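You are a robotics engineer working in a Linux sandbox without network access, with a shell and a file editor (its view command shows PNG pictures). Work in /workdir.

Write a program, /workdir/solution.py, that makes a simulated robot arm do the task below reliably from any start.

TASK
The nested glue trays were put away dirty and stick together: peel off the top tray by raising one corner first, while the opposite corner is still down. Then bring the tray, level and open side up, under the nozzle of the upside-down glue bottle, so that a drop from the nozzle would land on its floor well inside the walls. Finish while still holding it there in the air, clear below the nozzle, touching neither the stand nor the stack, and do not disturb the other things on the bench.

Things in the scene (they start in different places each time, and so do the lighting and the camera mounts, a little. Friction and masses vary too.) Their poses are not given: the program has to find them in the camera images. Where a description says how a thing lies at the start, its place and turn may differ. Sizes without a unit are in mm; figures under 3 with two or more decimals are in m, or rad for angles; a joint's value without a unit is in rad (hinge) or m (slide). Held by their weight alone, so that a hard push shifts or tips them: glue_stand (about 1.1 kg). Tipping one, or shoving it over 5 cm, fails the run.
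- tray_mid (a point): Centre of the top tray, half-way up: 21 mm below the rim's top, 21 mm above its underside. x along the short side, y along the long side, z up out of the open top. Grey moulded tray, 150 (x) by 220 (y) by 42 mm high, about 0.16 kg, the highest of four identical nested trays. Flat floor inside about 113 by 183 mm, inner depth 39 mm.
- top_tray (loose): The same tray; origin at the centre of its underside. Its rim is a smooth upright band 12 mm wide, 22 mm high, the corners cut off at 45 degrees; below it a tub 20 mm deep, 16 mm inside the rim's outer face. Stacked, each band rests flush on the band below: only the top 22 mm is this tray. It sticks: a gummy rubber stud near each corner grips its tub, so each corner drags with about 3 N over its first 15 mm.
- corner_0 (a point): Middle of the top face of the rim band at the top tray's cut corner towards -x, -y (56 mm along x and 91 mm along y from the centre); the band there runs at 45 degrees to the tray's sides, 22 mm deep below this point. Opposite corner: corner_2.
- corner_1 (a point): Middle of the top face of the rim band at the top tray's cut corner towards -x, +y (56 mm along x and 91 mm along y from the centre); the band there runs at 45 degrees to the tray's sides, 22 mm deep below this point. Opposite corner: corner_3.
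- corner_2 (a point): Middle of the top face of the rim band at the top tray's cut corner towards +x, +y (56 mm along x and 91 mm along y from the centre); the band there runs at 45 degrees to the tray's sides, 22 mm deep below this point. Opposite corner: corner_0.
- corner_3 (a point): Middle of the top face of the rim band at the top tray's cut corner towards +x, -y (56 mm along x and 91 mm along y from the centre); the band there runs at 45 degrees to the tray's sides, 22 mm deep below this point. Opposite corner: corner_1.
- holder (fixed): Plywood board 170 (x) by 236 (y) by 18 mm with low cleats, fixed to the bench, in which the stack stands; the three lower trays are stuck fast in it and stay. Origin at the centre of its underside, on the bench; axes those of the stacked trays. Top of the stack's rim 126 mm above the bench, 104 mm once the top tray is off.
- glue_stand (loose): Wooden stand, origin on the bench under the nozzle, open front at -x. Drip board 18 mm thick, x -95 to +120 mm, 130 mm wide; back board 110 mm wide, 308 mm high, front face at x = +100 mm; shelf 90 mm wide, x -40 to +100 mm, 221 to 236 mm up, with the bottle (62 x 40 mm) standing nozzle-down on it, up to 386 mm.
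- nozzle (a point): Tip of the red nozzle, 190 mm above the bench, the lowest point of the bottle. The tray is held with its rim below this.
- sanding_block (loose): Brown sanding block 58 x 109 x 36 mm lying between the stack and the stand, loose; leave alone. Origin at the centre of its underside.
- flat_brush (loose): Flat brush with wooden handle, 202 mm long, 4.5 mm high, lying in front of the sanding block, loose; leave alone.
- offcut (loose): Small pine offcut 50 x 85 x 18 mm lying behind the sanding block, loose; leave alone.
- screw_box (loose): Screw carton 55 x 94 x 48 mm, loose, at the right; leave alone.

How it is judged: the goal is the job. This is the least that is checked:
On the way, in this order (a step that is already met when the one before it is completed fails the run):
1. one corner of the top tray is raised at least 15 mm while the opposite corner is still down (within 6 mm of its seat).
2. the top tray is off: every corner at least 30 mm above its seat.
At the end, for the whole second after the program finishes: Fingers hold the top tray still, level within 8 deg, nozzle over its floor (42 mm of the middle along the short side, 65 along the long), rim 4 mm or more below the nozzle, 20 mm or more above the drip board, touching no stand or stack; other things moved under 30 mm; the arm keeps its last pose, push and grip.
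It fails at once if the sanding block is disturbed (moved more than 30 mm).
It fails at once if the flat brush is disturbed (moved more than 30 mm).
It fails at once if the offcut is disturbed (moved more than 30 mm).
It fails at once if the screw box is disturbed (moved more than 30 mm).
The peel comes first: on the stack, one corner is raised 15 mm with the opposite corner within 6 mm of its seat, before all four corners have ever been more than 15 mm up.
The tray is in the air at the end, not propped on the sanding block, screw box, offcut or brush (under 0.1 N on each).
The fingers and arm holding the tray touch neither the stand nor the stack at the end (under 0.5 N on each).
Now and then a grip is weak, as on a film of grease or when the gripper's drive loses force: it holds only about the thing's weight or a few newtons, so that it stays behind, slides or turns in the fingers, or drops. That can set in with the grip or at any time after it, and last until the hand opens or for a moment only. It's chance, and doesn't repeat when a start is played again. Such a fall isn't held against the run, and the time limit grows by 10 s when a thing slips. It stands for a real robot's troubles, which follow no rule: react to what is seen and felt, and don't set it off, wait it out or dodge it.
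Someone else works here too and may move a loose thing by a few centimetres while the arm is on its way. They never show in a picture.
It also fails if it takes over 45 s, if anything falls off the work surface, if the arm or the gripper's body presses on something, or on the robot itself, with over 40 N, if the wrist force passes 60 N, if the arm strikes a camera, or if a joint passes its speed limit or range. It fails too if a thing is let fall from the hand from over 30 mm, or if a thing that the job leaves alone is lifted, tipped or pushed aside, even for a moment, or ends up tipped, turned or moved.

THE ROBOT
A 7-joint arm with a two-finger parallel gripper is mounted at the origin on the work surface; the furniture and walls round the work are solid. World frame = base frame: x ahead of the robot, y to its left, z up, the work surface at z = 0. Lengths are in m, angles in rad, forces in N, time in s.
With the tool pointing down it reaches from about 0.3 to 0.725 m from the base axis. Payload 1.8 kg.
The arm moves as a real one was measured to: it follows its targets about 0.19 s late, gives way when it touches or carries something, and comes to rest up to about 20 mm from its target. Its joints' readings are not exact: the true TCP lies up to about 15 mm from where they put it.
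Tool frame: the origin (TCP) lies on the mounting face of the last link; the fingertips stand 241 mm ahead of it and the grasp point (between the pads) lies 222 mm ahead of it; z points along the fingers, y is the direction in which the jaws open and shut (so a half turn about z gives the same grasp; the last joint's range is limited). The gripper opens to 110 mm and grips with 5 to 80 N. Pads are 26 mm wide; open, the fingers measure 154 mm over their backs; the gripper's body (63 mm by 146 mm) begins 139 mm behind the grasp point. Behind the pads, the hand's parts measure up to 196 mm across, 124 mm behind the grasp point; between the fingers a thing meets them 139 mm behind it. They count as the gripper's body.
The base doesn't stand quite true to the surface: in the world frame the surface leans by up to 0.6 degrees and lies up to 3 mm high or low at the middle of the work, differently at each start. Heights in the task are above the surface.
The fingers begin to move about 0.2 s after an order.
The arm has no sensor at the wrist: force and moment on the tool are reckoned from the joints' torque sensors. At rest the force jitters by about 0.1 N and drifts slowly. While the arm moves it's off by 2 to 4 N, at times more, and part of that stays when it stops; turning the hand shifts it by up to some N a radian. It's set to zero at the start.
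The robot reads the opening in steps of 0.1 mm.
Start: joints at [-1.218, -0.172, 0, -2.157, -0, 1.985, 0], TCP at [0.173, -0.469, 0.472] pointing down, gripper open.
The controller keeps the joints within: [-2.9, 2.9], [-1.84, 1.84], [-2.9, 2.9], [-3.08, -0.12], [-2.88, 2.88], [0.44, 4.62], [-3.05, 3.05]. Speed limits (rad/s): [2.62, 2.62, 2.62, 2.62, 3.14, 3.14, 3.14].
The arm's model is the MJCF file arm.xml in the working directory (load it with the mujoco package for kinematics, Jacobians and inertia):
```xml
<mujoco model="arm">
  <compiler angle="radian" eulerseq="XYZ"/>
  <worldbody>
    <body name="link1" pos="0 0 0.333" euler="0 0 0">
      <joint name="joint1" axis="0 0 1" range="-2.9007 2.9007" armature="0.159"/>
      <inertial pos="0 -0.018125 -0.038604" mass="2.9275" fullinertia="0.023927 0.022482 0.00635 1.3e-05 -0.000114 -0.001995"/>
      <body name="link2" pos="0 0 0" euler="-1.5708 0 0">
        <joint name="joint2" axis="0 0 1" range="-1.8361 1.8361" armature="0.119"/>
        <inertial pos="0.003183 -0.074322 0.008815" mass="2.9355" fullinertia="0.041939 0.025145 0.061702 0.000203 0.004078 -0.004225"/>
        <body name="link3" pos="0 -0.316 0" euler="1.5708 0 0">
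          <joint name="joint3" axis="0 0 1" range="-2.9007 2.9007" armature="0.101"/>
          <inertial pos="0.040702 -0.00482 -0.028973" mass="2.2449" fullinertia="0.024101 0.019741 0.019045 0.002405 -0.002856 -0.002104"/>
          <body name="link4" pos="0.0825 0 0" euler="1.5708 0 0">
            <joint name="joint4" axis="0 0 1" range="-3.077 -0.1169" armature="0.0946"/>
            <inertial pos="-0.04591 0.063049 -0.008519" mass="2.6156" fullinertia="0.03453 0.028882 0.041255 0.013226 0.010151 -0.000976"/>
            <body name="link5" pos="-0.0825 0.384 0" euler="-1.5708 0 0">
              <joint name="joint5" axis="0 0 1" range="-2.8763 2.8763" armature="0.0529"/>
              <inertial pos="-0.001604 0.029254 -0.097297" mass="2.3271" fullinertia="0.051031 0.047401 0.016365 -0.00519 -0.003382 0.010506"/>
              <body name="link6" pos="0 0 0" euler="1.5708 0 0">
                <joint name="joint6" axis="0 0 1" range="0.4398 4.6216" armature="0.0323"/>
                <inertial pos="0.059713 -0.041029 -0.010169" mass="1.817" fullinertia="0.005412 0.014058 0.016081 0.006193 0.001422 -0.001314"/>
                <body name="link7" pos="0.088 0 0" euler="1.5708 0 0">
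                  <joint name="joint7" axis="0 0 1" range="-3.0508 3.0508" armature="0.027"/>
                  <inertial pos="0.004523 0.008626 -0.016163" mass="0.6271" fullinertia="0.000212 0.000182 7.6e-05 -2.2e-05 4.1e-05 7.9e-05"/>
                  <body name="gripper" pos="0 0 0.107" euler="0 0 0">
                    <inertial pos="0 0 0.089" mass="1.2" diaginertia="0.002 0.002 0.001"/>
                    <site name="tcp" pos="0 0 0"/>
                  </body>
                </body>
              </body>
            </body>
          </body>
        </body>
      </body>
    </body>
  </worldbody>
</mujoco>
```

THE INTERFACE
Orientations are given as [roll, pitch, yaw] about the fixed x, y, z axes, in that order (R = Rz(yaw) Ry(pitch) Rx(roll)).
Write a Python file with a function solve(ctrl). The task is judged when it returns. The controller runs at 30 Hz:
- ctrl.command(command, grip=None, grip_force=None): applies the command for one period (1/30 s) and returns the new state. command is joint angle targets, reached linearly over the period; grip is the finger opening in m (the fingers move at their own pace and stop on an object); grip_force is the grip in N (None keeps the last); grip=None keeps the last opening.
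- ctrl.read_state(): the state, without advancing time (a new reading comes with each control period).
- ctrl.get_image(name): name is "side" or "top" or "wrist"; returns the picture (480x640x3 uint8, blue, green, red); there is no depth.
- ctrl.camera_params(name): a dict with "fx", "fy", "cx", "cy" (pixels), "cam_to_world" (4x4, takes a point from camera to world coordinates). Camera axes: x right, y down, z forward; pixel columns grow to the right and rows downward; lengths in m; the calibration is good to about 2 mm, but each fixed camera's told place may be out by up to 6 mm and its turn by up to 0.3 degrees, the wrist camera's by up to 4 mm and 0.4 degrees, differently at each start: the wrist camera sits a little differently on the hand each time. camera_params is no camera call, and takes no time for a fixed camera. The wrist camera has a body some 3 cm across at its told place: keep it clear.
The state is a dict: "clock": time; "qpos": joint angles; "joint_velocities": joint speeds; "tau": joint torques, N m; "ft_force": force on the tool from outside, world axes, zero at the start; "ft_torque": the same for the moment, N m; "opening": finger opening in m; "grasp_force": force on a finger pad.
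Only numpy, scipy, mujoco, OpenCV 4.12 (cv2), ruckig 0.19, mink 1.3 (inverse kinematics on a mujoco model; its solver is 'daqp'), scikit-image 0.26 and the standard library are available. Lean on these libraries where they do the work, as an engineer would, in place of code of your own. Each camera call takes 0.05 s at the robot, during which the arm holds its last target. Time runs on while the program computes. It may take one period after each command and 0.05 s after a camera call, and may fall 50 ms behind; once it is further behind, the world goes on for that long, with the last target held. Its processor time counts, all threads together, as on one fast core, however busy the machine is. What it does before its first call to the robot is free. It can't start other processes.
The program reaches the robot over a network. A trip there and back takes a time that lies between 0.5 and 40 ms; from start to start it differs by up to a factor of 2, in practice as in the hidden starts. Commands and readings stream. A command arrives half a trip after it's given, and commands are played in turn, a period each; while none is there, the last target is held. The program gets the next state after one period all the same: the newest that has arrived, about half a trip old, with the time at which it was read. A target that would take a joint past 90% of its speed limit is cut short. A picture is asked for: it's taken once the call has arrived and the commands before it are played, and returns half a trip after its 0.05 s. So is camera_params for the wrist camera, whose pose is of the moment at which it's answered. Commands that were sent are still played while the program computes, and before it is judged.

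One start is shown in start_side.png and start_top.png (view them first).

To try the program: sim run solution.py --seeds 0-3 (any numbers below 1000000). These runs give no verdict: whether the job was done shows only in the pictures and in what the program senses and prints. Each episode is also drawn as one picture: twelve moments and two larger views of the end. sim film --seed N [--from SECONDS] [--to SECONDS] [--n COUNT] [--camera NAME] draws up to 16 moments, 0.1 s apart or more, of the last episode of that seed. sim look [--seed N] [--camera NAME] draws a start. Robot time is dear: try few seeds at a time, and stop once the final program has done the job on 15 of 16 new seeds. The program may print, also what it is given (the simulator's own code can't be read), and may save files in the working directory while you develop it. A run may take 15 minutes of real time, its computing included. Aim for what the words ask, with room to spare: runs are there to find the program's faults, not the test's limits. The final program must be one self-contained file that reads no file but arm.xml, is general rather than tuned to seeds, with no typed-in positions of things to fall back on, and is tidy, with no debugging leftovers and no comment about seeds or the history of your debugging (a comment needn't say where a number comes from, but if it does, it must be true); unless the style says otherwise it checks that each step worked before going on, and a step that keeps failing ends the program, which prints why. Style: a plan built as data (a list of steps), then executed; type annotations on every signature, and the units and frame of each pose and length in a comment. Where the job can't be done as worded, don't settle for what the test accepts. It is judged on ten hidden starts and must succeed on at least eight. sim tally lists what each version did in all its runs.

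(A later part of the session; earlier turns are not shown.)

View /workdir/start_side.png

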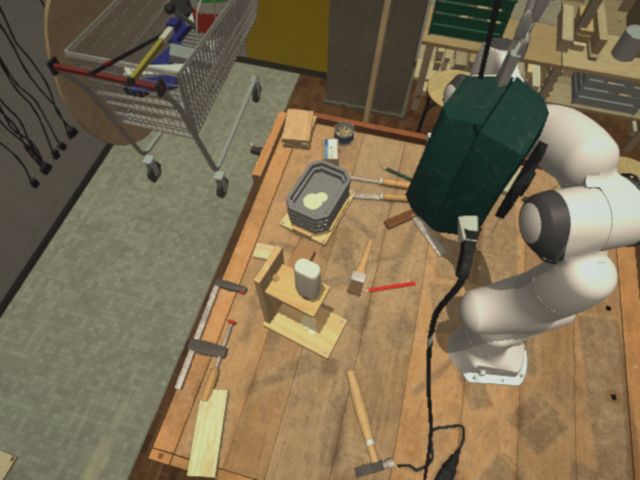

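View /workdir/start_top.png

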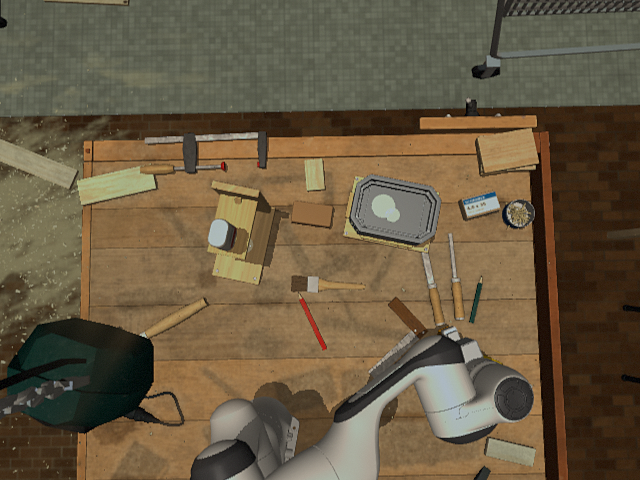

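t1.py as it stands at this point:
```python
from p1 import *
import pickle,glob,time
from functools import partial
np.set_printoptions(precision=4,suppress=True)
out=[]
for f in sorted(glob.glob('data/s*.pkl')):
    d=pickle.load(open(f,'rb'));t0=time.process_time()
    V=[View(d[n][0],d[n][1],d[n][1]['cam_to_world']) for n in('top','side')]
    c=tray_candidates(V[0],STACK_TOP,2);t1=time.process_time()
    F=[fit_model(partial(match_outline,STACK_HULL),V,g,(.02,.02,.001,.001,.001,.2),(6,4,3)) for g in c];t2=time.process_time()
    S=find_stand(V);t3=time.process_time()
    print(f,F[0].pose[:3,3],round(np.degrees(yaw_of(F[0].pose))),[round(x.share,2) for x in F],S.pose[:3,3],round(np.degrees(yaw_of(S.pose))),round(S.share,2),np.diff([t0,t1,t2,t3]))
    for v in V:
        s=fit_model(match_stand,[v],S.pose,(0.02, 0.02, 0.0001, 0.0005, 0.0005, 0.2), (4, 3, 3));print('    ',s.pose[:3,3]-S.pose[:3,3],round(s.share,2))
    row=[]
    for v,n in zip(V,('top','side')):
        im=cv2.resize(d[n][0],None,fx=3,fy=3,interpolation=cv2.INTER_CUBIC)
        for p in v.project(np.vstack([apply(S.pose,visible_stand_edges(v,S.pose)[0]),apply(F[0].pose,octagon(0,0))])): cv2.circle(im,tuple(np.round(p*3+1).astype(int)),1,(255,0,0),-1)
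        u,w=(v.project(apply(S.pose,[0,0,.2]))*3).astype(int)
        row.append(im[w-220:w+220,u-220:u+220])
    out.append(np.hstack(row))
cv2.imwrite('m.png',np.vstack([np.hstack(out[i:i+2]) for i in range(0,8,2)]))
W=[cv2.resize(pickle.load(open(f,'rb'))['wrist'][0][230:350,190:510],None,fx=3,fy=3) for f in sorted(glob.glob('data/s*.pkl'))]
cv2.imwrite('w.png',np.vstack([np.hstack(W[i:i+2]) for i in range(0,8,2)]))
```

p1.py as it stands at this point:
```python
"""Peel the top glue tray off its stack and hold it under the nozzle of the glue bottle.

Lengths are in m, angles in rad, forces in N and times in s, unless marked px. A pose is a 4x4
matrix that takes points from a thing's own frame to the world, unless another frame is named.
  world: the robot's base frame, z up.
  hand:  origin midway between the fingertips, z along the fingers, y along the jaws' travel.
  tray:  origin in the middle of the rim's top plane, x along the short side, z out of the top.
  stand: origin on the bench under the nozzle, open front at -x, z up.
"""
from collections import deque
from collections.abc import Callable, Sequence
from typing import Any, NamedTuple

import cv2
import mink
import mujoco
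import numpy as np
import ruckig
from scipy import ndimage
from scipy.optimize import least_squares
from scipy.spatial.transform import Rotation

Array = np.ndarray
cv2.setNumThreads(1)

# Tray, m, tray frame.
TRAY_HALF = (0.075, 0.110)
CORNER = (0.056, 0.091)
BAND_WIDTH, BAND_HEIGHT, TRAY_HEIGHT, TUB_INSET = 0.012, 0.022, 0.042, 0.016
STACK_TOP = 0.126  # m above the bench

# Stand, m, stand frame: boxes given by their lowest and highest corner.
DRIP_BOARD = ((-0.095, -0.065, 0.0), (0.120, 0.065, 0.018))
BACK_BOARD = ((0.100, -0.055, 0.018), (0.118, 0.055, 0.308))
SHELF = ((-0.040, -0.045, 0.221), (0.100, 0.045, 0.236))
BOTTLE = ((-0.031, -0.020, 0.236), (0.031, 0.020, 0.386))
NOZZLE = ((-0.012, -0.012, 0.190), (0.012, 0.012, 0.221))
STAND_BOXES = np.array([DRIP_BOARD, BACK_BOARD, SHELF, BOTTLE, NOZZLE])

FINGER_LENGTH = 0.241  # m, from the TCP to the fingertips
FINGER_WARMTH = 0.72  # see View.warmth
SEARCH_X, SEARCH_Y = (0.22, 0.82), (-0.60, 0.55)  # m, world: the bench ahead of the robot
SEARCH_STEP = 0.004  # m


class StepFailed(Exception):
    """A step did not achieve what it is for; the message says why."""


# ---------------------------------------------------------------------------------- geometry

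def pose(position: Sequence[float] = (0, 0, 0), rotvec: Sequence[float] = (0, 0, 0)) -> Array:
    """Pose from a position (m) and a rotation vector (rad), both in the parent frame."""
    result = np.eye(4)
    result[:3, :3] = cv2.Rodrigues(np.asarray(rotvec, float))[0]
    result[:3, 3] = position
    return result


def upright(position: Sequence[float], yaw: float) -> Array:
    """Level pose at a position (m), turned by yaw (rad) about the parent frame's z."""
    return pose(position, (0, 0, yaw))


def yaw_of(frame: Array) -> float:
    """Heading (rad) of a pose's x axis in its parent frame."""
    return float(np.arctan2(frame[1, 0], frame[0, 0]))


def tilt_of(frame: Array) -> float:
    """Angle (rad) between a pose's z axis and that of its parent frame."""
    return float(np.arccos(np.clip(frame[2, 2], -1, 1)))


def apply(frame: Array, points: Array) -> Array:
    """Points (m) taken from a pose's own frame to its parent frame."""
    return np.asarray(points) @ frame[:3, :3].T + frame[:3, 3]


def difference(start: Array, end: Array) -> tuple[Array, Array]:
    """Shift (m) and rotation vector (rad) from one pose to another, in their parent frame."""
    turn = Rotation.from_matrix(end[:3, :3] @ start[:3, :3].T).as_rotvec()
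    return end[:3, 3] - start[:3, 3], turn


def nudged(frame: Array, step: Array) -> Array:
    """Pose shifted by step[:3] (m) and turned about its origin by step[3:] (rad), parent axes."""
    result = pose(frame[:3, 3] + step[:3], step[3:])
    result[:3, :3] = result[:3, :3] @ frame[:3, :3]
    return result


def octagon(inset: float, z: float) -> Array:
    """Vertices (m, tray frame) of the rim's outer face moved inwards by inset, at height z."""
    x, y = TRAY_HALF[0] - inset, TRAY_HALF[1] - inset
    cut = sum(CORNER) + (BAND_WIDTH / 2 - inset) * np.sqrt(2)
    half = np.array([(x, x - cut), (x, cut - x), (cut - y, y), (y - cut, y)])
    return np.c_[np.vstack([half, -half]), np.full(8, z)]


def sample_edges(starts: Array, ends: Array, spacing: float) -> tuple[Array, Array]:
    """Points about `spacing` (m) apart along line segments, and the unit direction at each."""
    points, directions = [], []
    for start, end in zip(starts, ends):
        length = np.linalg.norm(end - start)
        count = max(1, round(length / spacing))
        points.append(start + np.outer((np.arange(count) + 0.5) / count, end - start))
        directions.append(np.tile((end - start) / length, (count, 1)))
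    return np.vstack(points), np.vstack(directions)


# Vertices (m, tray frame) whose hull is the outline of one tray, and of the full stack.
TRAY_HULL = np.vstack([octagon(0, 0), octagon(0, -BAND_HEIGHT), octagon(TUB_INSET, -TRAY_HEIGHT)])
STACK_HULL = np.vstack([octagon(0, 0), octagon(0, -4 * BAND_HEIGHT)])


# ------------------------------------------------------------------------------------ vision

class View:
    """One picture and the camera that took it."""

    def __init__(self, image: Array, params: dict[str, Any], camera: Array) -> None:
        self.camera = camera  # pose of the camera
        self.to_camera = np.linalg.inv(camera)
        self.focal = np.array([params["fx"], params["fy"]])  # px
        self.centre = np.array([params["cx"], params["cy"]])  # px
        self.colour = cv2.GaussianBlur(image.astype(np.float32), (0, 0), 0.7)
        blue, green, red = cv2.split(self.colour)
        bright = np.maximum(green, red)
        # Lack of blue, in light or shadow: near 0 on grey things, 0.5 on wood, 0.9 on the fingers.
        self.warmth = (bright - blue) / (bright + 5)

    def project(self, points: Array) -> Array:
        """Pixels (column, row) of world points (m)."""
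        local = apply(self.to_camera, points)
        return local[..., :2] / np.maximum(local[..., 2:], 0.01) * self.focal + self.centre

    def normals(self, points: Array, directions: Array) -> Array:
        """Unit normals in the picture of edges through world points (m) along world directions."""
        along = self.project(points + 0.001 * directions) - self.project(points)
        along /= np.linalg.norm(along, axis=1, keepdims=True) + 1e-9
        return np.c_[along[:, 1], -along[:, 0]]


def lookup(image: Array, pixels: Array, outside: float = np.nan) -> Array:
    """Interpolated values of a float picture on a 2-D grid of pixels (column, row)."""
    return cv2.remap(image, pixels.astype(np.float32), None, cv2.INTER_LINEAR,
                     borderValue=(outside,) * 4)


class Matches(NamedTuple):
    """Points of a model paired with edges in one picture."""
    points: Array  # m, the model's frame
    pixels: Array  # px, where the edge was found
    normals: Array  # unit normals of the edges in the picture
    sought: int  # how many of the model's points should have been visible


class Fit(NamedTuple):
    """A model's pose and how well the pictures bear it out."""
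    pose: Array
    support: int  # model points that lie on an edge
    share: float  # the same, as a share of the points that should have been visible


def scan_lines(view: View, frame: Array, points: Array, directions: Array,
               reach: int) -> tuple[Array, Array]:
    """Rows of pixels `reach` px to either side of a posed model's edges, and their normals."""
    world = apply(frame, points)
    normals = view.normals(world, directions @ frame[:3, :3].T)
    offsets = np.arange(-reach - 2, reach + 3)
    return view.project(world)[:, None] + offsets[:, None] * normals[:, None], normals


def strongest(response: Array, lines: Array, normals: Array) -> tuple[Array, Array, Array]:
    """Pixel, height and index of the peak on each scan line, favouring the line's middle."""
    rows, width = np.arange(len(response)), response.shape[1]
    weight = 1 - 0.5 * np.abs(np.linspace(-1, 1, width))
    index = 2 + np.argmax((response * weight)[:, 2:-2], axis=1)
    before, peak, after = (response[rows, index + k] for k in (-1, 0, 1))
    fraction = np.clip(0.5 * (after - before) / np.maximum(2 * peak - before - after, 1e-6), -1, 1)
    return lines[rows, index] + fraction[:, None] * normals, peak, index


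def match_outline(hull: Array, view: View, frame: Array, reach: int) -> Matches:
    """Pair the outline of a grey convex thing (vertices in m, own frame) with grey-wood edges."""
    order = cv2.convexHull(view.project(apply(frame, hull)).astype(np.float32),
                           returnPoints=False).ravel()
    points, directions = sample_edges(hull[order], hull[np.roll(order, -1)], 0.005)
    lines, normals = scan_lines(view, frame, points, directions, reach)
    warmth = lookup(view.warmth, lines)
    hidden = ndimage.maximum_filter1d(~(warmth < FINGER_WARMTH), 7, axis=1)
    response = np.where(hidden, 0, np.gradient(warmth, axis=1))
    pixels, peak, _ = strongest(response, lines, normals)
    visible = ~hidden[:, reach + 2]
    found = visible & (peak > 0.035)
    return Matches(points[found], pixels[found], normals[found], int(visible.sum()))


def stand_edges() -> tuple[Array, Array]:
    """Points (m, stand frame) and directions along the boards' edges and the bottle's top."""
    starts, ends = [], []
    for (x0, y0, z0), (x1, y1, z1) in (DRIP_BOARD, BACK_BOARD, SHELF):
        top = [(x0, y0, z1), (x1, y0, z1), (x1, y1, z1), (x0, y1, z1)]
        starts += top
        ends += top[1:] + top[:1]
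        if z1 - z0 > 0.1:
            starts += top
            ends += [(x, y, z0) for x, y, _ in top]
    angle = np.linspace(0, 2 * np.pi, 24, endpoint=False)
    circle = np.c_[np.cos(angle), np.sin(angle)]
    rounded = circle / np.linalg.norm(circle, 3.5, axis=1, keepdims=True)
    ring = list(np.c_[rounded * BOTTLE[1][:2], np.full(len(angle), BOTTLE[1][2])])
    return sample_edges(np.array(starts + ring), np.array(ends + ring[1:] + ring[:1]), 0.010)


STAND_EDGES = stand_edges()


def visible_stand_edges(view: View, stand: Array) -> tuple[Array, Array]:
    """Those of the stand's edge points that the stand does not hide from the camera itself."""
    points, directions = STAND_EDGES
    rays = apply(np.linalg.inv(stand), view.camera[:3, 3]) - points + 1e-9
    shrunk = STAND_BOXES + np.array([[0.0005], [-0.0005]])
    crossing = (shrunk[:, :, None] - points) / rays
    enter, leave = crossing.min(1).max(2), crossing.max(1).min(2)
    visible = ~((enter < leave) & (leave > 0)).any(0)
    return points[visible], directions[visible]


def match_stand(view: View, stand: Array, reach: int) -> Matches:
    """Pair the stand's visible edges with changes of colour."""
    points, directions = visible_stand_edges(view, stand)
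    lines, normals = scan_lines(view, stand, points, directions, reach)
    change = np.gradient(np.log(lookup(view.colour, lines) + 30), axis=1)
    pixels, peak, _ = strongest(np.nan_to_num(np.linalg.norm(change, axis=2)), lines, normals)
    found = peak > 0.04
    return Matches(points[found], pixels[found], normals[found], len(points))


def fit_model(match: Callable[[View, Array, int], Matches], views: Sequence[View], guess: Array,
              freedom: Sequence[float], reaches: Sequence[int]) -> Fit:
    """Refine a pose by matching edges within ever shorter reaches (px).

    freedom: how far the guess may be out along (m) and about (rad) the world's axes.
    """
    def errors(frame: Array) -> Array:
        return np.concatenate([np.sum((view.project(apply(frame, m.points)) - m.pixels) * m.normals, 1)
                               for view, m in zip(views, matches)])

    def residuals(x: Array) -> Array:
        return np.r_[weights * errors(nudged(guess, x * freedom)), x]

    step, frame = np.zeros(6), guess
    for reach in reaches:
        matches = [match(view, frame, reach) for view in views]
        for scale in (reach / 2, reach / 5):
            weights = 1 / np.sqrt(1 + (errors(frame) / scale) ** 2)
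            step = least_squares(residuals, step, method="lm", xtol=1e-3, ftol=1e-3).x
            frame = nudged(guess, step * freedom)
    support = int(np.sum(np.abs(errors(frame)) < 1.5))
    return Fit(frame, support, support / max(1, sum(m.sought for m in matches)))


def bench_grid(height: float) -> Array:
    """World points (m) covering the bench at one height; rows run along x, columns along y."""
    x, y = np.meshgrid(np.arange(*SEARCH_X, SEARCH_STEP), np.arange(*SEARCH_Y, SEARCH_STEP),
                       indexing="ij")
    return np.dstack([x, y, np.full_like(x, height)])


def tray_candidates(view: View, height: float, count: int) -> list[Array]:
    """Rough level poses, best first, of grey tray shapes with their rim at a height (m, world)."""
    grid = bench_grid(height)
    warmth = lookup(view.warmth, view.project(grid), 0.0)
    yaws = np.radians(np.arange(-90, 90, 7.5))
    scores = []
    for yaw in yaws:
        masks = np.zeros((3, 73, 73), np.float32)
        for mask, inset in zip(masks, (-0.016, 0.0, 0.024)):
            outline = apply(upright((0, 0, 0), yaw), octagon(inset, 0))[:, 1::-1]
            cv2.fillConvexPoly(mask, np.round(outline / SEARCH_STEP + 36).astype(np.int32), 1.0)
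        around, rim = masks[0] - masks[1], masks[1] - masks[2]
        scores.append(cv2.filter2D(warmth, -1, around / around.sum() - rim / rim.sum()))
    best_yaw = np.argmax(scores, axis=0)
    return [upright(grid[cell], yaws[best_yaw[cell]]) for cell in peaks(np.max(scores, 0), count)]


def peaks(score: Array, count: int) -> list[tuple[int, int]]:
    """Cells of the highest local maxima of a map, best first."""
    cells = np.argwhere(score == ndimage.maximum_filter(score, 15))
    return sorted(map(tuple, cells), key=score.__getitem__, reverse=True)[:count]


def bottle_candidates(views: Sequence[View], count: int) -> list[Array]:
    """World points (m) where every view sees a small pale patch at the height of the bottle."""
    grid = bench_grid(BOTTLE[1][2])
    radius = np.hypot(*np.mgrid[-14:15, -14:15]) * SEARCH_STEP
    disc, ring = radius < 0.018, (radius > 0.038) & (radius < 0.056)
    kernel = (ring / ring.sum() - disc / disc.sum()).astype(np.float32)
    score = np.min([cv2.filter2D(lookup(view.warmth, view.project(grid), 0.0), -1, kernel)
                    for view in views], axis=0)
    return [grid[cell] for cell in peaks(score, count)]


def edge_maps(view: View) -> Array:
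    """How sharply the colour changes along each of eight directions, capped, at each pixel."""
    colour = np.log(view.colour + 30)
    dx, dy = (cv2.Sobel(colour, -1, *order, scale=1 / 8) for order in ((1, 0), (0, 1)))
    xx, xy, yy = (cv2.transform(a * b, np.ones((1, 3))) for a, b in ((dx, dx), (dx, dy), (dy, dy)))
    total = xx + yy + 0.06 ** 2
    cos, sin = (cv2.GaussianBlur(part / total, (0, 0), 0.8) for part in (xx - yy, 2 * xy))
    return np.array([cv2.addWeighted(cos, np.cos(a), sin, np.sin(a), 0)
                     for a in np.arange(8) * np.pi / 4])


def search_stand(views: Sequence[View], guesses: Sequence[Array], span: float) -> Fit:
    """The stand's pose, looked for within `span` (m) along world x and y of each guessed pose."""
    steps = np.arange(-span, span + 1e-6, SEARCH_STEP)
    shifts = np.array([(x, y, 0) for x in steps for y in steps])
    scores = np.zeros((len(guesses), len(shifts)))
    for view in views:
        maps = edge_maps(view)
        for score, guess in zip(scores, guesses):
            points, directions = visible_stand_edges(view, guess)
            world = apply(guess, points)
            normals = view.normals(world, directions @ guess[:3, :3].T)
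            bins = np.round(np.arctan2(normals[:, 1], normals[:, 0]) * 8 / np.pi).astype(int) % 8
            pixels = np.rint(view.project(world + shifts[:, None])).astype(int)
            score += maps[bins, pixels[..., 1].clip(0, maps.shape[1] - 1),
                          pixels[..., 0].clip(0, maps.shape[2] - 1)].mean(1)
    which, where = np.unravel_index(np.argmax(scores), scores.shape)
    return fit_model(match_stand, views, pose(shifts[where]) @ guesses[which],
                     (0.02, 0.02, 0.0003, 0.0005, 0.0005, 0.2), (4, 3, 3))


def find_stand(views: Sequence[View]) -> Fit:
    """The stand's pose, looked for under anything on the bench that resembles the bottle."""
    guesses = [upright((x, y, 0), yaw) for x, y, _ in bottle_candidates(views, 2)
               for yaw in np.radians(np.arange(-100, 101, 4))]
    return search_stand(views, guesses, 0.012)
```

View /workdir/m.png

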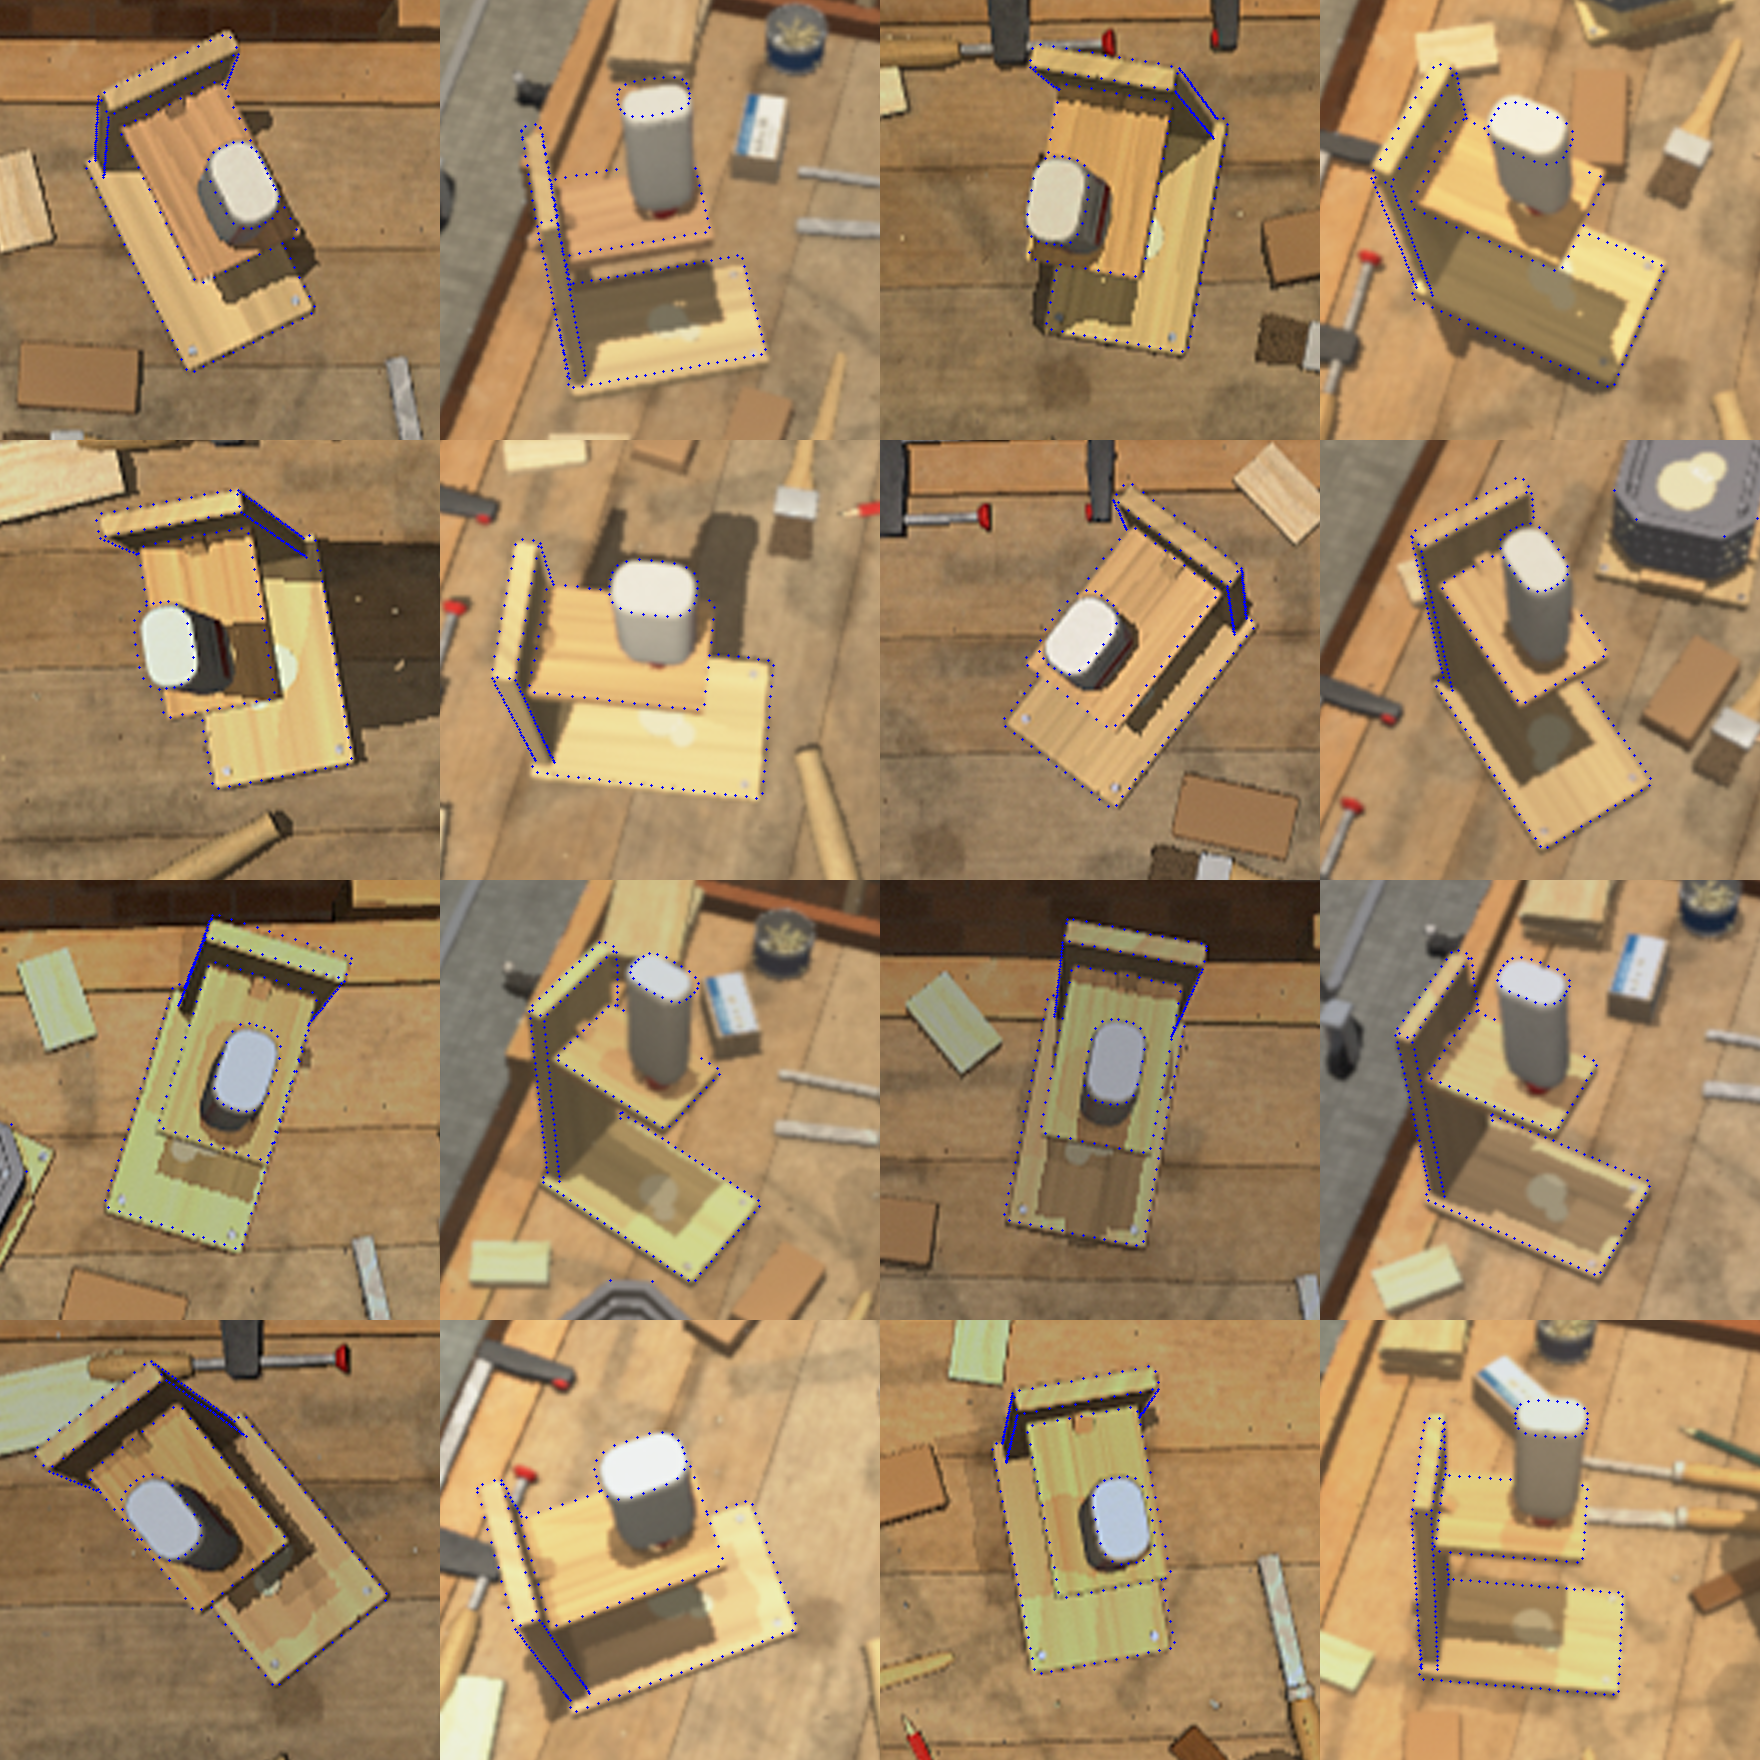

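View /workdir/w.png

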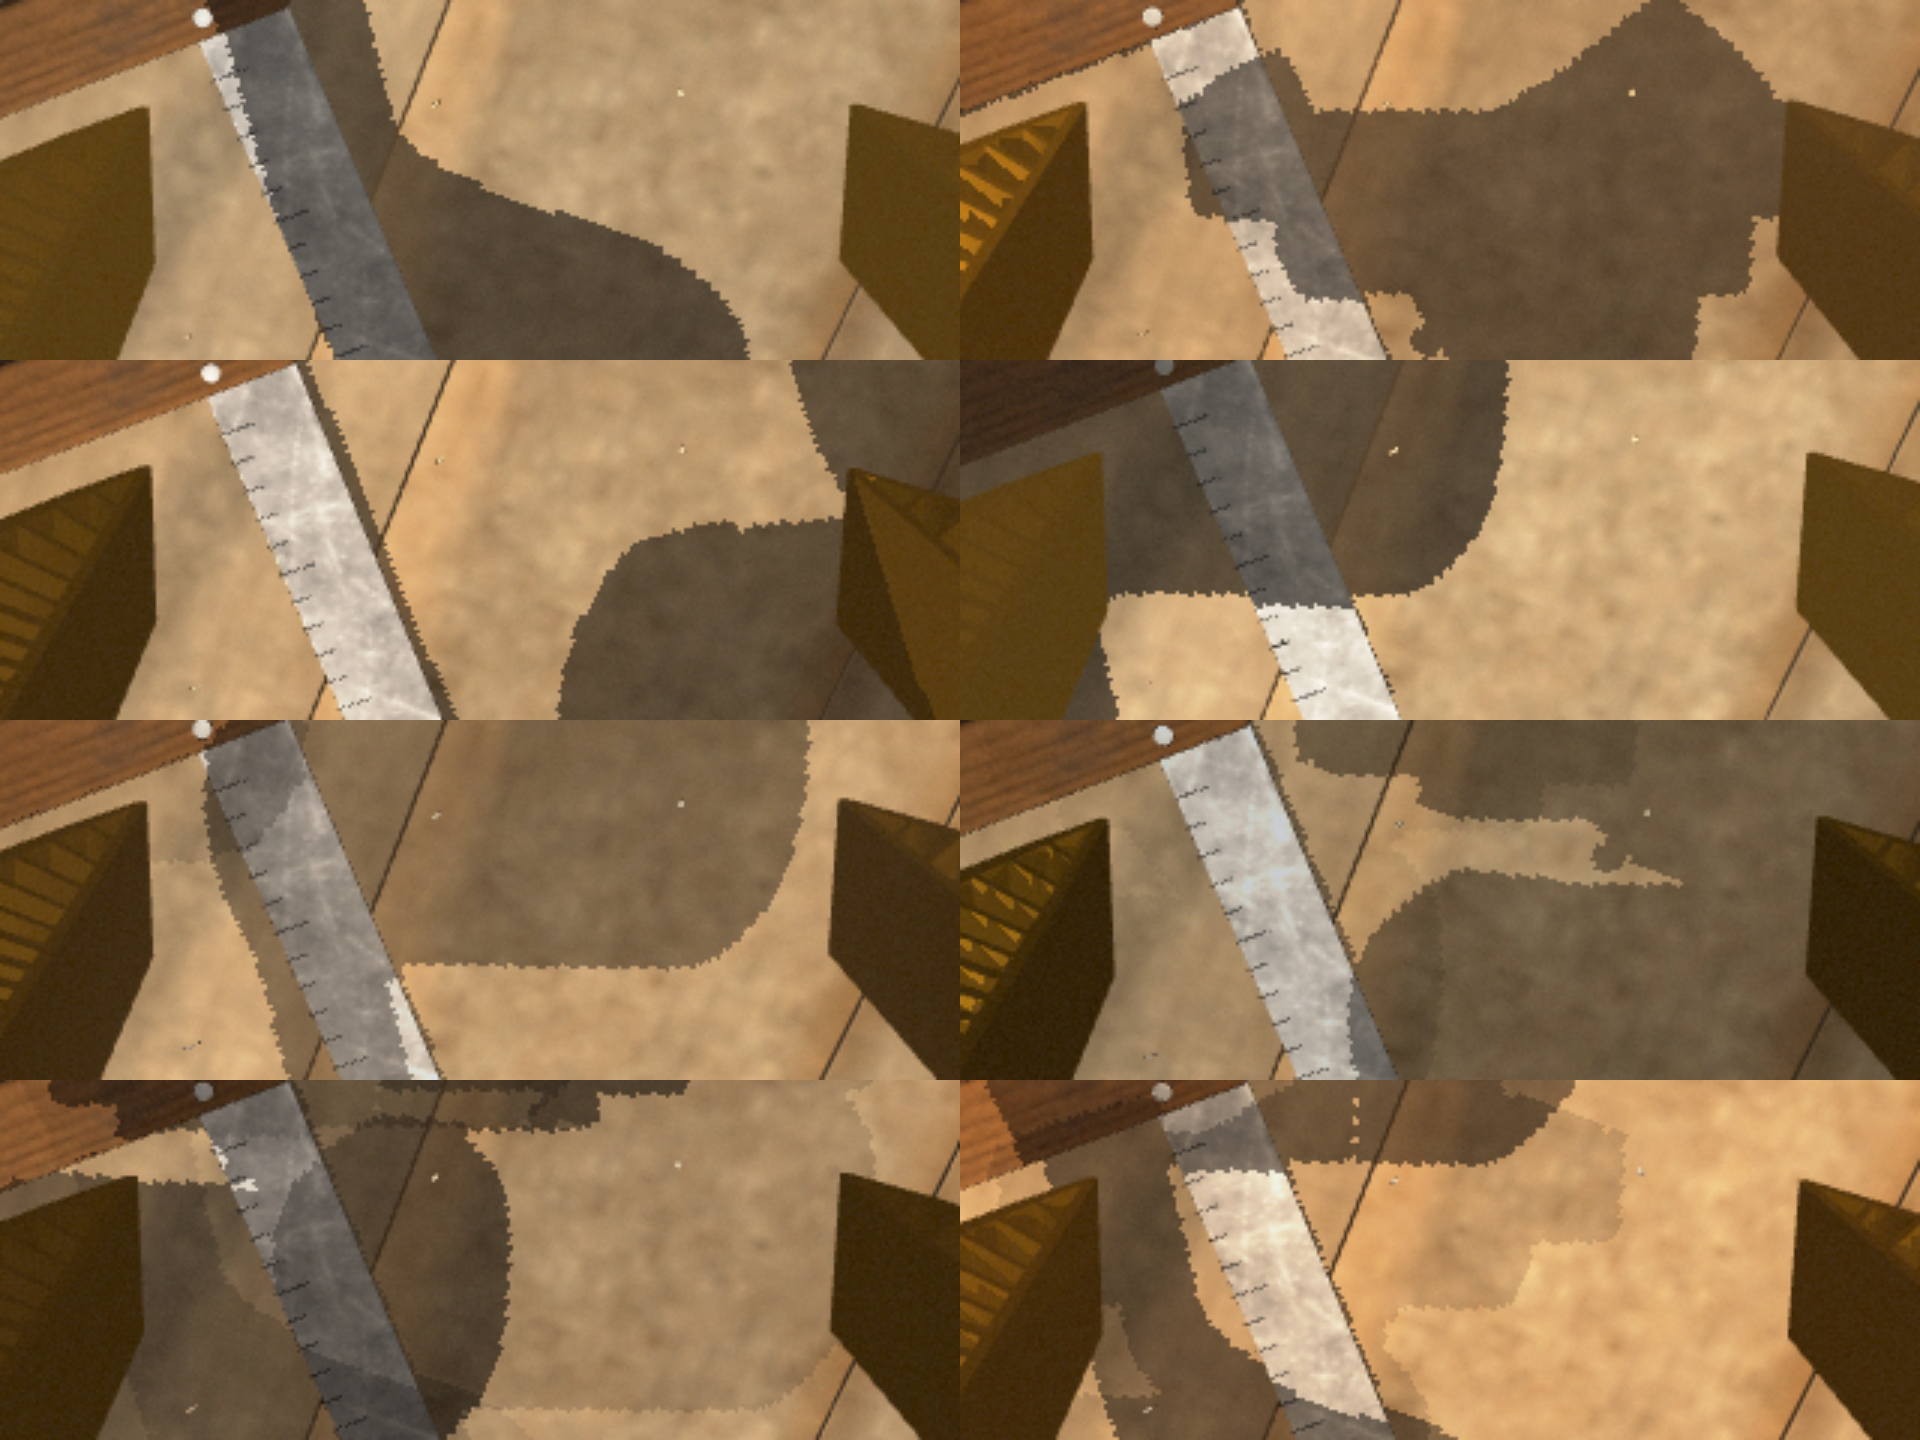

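```bash
cd /workdir; cat >> p1.py <<'E'


def match_fingers(opening: float, view: View, hand: Array, reach: int) -> Matches:
    """Pair the pads' tips and far sides, at an opening (m), with the outline of the fingers."""
    x, y = PAD_WIDTH / 2, opening / 2
    chains = np.array([[(-x, -y, -0.04), (-x, -y, 0), (x, -y, 0)],
                       [(x, y, 0), (-x, y, 0), (-x, y, -0.04)]])
    points, directions = sample_edges(np.vstack(chains[:, :-1]), np.vstack(chains[:, 1:]), 0.002)
    lines, normals = scan_lines(view, hand, points, directions, reach)
    response = np.abs(np.gradient(lookup(view.warmth, lines, 0.0), axis=1))
    pixels, peak, _ = strongest(response, lines, normals)
    found = peak > 0.035
    return Matches(points[found], pixels[found], normals[found], len(points))
E
sed -i 's/^FINGER_WARMTH/PAD_WIDTH = 0.026  # m\nFINGER_WARMTH/' p1.py
cat > t2.py <<'E'
from p1 import *
import pickle,glob,time
from functools import partial
np.set_printoptions(precision=4,suppress=True)
m=mujoco.MjModel.from_xml_path('arm.xml');D=mujoco.MjData(m)
for f in sorted(glob.glob('data/s*.pkl')):
    d=pickle.load(open(f,'rb'));D.qpos[:]=d['s']['qpos'];mujoco.mj_forward(m,D)
    T=np.eye(4);T[:3,:3]=D.site_xmat[0].reshape(3,3);T[:3,3]=D.site_xpos[0];T=T@pose((0,0,.241))
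    C=np.linalg.inv(T)@d['wrist'][1]['cam_to_world']
    v=View(*d['wrist'],C)
    F=fit_model(partial(match_fingers,d['s']['opening']),[v],np.eye(4),(.003,)*3+(.001,)*3,(14,5,3))
    print(C[:3,3],F.pose[:3,3],F.share,d['s']['opening'],d['wrist'][1]['fx'],np.percentile(v.warmth[330:400,150:190],[1,50]),np.percentile(v.warmth[:250,300:],[50,95]))
E
python t2.py
cat > p2.py <<'E'


# ------------------------------------------------------------------------------------ motion

PERIOD = 1 / 30  # s
LAG_PERIODS = 6  # how late the arm follows its targets
Path = Callable[[float], Array]  # pose of the hand at each share (0 to 1) of a move


def line(start: Array, end: Array, bulge: Sequence[float] = (0, 0, 0)) -> Path:
    """Path from one pose to another, its middle pushed aside by `bulge` (m, world)."""
    shift, turn = difference(start, end)
    return lambda s: nudged(start, np.r_[s * shift + 4 * s * (1 - s) * np.asarray(bulge), s * turn])


class Arm:
    """Moves the hand along paths, trimming away the arm's sag and friction."""

    def __init__(self, ctrl: Any) -> None:
        model = mujoco.MjModel.from_xml_path("arm.xml")
        self.planned, self.sensed = mink.Configuration(model), mink.Configuration(model)
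        self.tcp_task = mink.FrameTask("tcp", "site", position_cost=1.0, orientation_cost=0.5)
        self.posture_task = mink.PostureTask(model, cost=[1e-3, 1e-3, 0.05, 1e-3, 1e-3, 1e-3, 1e-3])
        self.limits = [mink.ConfigurationLimit(model, min_distance_from_limits=0.08)]
        self.ctrl = ctrl
        self.state = ctrl.read_state()
        joints = np.array(self.state["qpos"])
        self.planned.update(joints)
        self.posture_task.set_target(joints)
        self.history = deque([joints] * (LAG_PERIODS + 1), maxlen=LAG_PERIODS + 1)
        self.trim = np.zeros(7)  # rad, added to the planned joint angles
        self.target = self.hand  # pose that the hand is meant to have

    @property
    def hand(self) -> Array:
        """Pose of the hand according to the joints' readings."""
        self.sensed.update(np.array(self.state["qpos"]))
        tcp = self.sensed.get_transform_frame_to_world("tcp", "site").as_matrix()
        return tcp @ pose((0, 0, FINGER_LENGTH))

    def tick(self, target: Array, gain: float = 0.0, **grip: float) -> None:
        """Head for a hand pose for one period; gain (1/s) is how fast the trim adapts."""
        self.target = target
        self.tcp_task.set_target(mink.SE3.from_matrix(target @ pose((0, 0, -FINGER_LENGTH))))
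        speeds = mink.solve_ik(self.planned, [self.tcp_task, self.posture_task], PERIOD, "daqp",
                               damping=1e-5, limits=self.limits)
        self.planned.integrate_inplace(speeds / max(1.0, np.abs(speeds).max() / 1.8), PERIOD)
        self.history.append(self.planned.q)
        self.trim += gain * PERIOD * (self.history[0] - self.state["qpos"])
        self.trim = self.trim.clip(-0.1, 0.1)
        self.state = self.ctrl.command(self.planned.q + self.trim, **grip)

    def follow(self, path: Path, speed: float, watch: Callable[[], None] = lambda: None,
               gain: float = 1.5) -> None:
        """Move along a path at up to `speed` (m/s), calling `watch` every period."""
        knots = [path(s) for s in np.linspace(0, 1, 9)]
        length = sum(max(np.linalg.norm(shift), 0.3 * np.linalg.norm(turn))
                     for shift, turn in map(difference, knots, knots[1:])) + 1e-6
        move, timing = ruckig.InputParameter(1), ruckig.Trajectory(1)
        move.target_position = [1.0]
        move.max_velocity, move.max_acceleration, move.max_jerk = (
            [factor * speed / length] for factor in (1, 2.5, 12))
        ruckig.Ruckig(1).calculate(move, timing)
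        for time in np.arange(PERIOD, timing.duration + PERIOD, PERIOD):
            self.tick(path(timing.at_time(min(time, timing.duration))[0][0]), gain)
            watch()
E
cat > rec.py <<'E'

import pickle as _pk, time as _tm
class Rec:
    def __init__(s,c): s.c=c; s.log=[]; s.ims=[]; s.par={}
    def command(s,q,**k):
        st=s.c.command(q,**k); s.log.append((np.array(q),st)); return st
    def read_state(s): return s.c.read_state()
    def get_image(s,n):
        im=s.c.get_image(n); s.ims.append((n,im,s.c.read_state())); return im
    def camera_params(s,n):
        p=s.c.camera_params(n); s.par.setdefault(n,[]).append((p,s.c.read_state())); return p
    def save(s,**k): _pk.dump(dict(log=s.log,ims=s.ims,par=s.par,**k),open('data/run.pkl','wb'))
E
cat > p3.py <<'E'
from functools import partial
def solve(c):
    np.set_printoptions(precision=4,suppress=True,linewidth=160)
    c=Rec(c); arm=Arm(c); tr=[]
    def w(): tr.append((arm.state,arm.target,arm.hand,arm.trim.copy(),arm.planned.q))
    def wait(t,g=2.0,**k):
        for _ in range(int(t*30)): arm.tick(arm.target,g,**k); w()
    P={n:c.camera_params(n) for n in('top','side','wrist')}
    mount=np.linalg.inv(arm.hand)@P['wrist']['cam_to_world']
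    def view(n):
        im=c.get_image(n); arm.state=c.read_state()
        return View(im,P[n],arm.hand@mount if n=='wrist' else P[n]['cam_to_world'])
    F=fit_model(partial(match_fingers,arm.state['opening']),[View(c.get_image('wrist'),P['wrist'],mount)],np.eye(4),(.003,)*3+(.001,)*3,(14,5,3))
    print(mount[:3,3]); mount=np.linalg.inv(F.pose)@mount
    def show(n,T,*a): print('%.1f'%arm.state['clock'],n,T[:3,3],Rotation.from_matrix(T[:3,:3]).as_euler('xyz',True),*a)
    V=[view('top'),view('side')]
    tray=fit_model(partial(match_outline,STACK_HULL),V,tray_candidates(V[0],STACK_TOP,1)[0],(.02,.02,.001,.001,.001,.2),(6,4,3)).pose
    stand=find_stand(V).pose; show('tray',tray); show('stand',stand)
    G=upright((-.056,-.091,-.016),-np.pi/4)@pose(rotvec=(np.pi,0,0))
    up=lambda h:pose((0,0,h))
    arm.tick(arm.target,grip=.04,grip_force=60)
    for h,sp,r in((.12,.35,(30,12,5,3)),(.035,.15,(8,4,3)),(0,.06,(8,4,3))):
        arm.follow(line(arm.target,up(h)@tray@G),sp,w); wait(1.2)
        F=fit_model(partial(match_outline,STACK_HULL),[view('wrist')],tray,(.02,.02,.01,.01,.01,.1),r); show('wrist',F.pose,F[1:])
        show('mount',np.linalg.inv(arm.hand)@c.camera_params('wrist')['cam_to_world'])
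        if h: tray=F.pose
    wait(1.2,0,grip=0.); view('wrist')
    piv=tray@pose((.06,.095,-.022)); ax=np.array([-1,1,0])/2**.5
    h0=arm.target
    for a,b in((0,.07),(.07,.13)):
        arm.follow(lambda s:piv@pose(rotvec=ax*(a+(b-a)*s))@np.linalg.inv(piv)@h0,.05,w); wait(.6); view('wrist');view('side')
    arm.follow(line(arm.target,up(.06)@tray@G),.06,w); wait(.8); view('wrist');view('side');view('top')
    fin=stand@upright((-.012,-.025,.15),0)@G
    st=stand@upright((-.12,-.04,.16),0)@G
    arm.follow(line(arm.target,st),.2,w); wait(.8); view('wrist');view('side');view('top')
    arm.follow(line(arm.target,fin),.1,w); wait(1); view('wrist');view('side');view('top')
    c.save(tr=tr,mount=mount,tray=tray,stand=stand)
E
cat p1.py p2.py rec.py p3.py > dev.py; sim run dev.py --seeds 1; mv data/run.pkl data/r1.pkl; ls pics
```

```text
[ 0.072  -0.0181 -0.2201] [-0.002   0.0009 -0.0001] 1.0 0.11046399999999999 483.191970214643 [0.7097 0.7477] [0.3945 0.6058]
[ 0.072  -0.0181 -0.2201] [-0.0014 -0.0028  0.0002] 1.0 0.11046399999999999 483.191970214643 [0.7344 0.7995] [0.4769 0.6105]
[ 0.072  -0.0181 -0.2201] [-0.0028  0.0006  0.0009] 1.0 0.11046399999999999 483.191970214643 [0.6976 0.7786] [0.4226 0.5318]
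[ 0.072  -0.0181 -0.2201] [ 0.0002 -0.     -0.0008] 1.0 0.11046399999999999 483.191970214643 [0.7137 0.7491] [0.4137 0.5144]
[ 0.072  -0.0181 -0.2201] [0.0012 0.     0.0033] 1.0 0.11046399999999999 483.191970214643 [0.6775 0.7722] [0.4333 0.5719]
[ 0.072  -0.0181 -0.2201] [-0.0001  0.001  -0.0023] 1.0 0.11046399999999999 483.191970214643 [0.7213 0.8096] [0.4129 0.6641]
[ 0.072  -0.0181 -0.2201] [-0.     -0.0008 -0.0006] 1.0 0.11046399999999999 483.191970214643 [0.7095 0.7739] [0.4247 0.5286]
[ 0.072  -0.0181 -0.2201] [-0.0008 -0.0012 -0.0008] 1.0 0.11046399999999999 483.191970214643 [0.7257 0.8008] [0.4877 0.6489]
seed 1: ran (23.94 s, 0.25 s of it while the program computed)
  peaks (forces smoothed over 0.04 s; joint_speed as a share of its limit): {'wrist_N': 5.1, 'joint_speed': 0.37}
  printed:
    [ 0.072  -0.0181 -0.2201]
    0.2 tray [ 0.5301 -0.3209  0.1282] [-0.0005  0.0059 29.5917]
    0.2 stand [0.513  0.0893 0.0003] [-0.0003  0.0027 -9.8402]
    3.4 wrist [ 0.5323 -0.3405  0.1263] [-1.4638  1.0168 30.3148] (134, 0.9241379310344827)
    3.4 mount [ 0.0718 -0.0182 -0.22  ] [-12.5675   0.031   90.0455]
    5.9 wrist [ 0.5344 -0.3382  0.127 ] [-1.616   1.4143 30.6795] (97, 0.8818181818181818)
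    5.9 mount [ 0.072  -0.0181 -0.2201] [-12.538    0.0454  90.0112]
    8.4 wrist [ 0.5347 -0.3367  0.1272] [-1.626   1.5567 30.7282] (89, 0.956989247311828)
    8.4 mount [ 0.072  -0.0181 -0.2202] [-12.5375   0.0461  90.0124]
seed 1 drawn, picture: /workdir/pics/film_10_1.png
1 run
film_10_1.png
look_1.png
look_2.png
look_3.png
look_4.png
look_5.png
look_6.png
look_7.png
look_8.png
```

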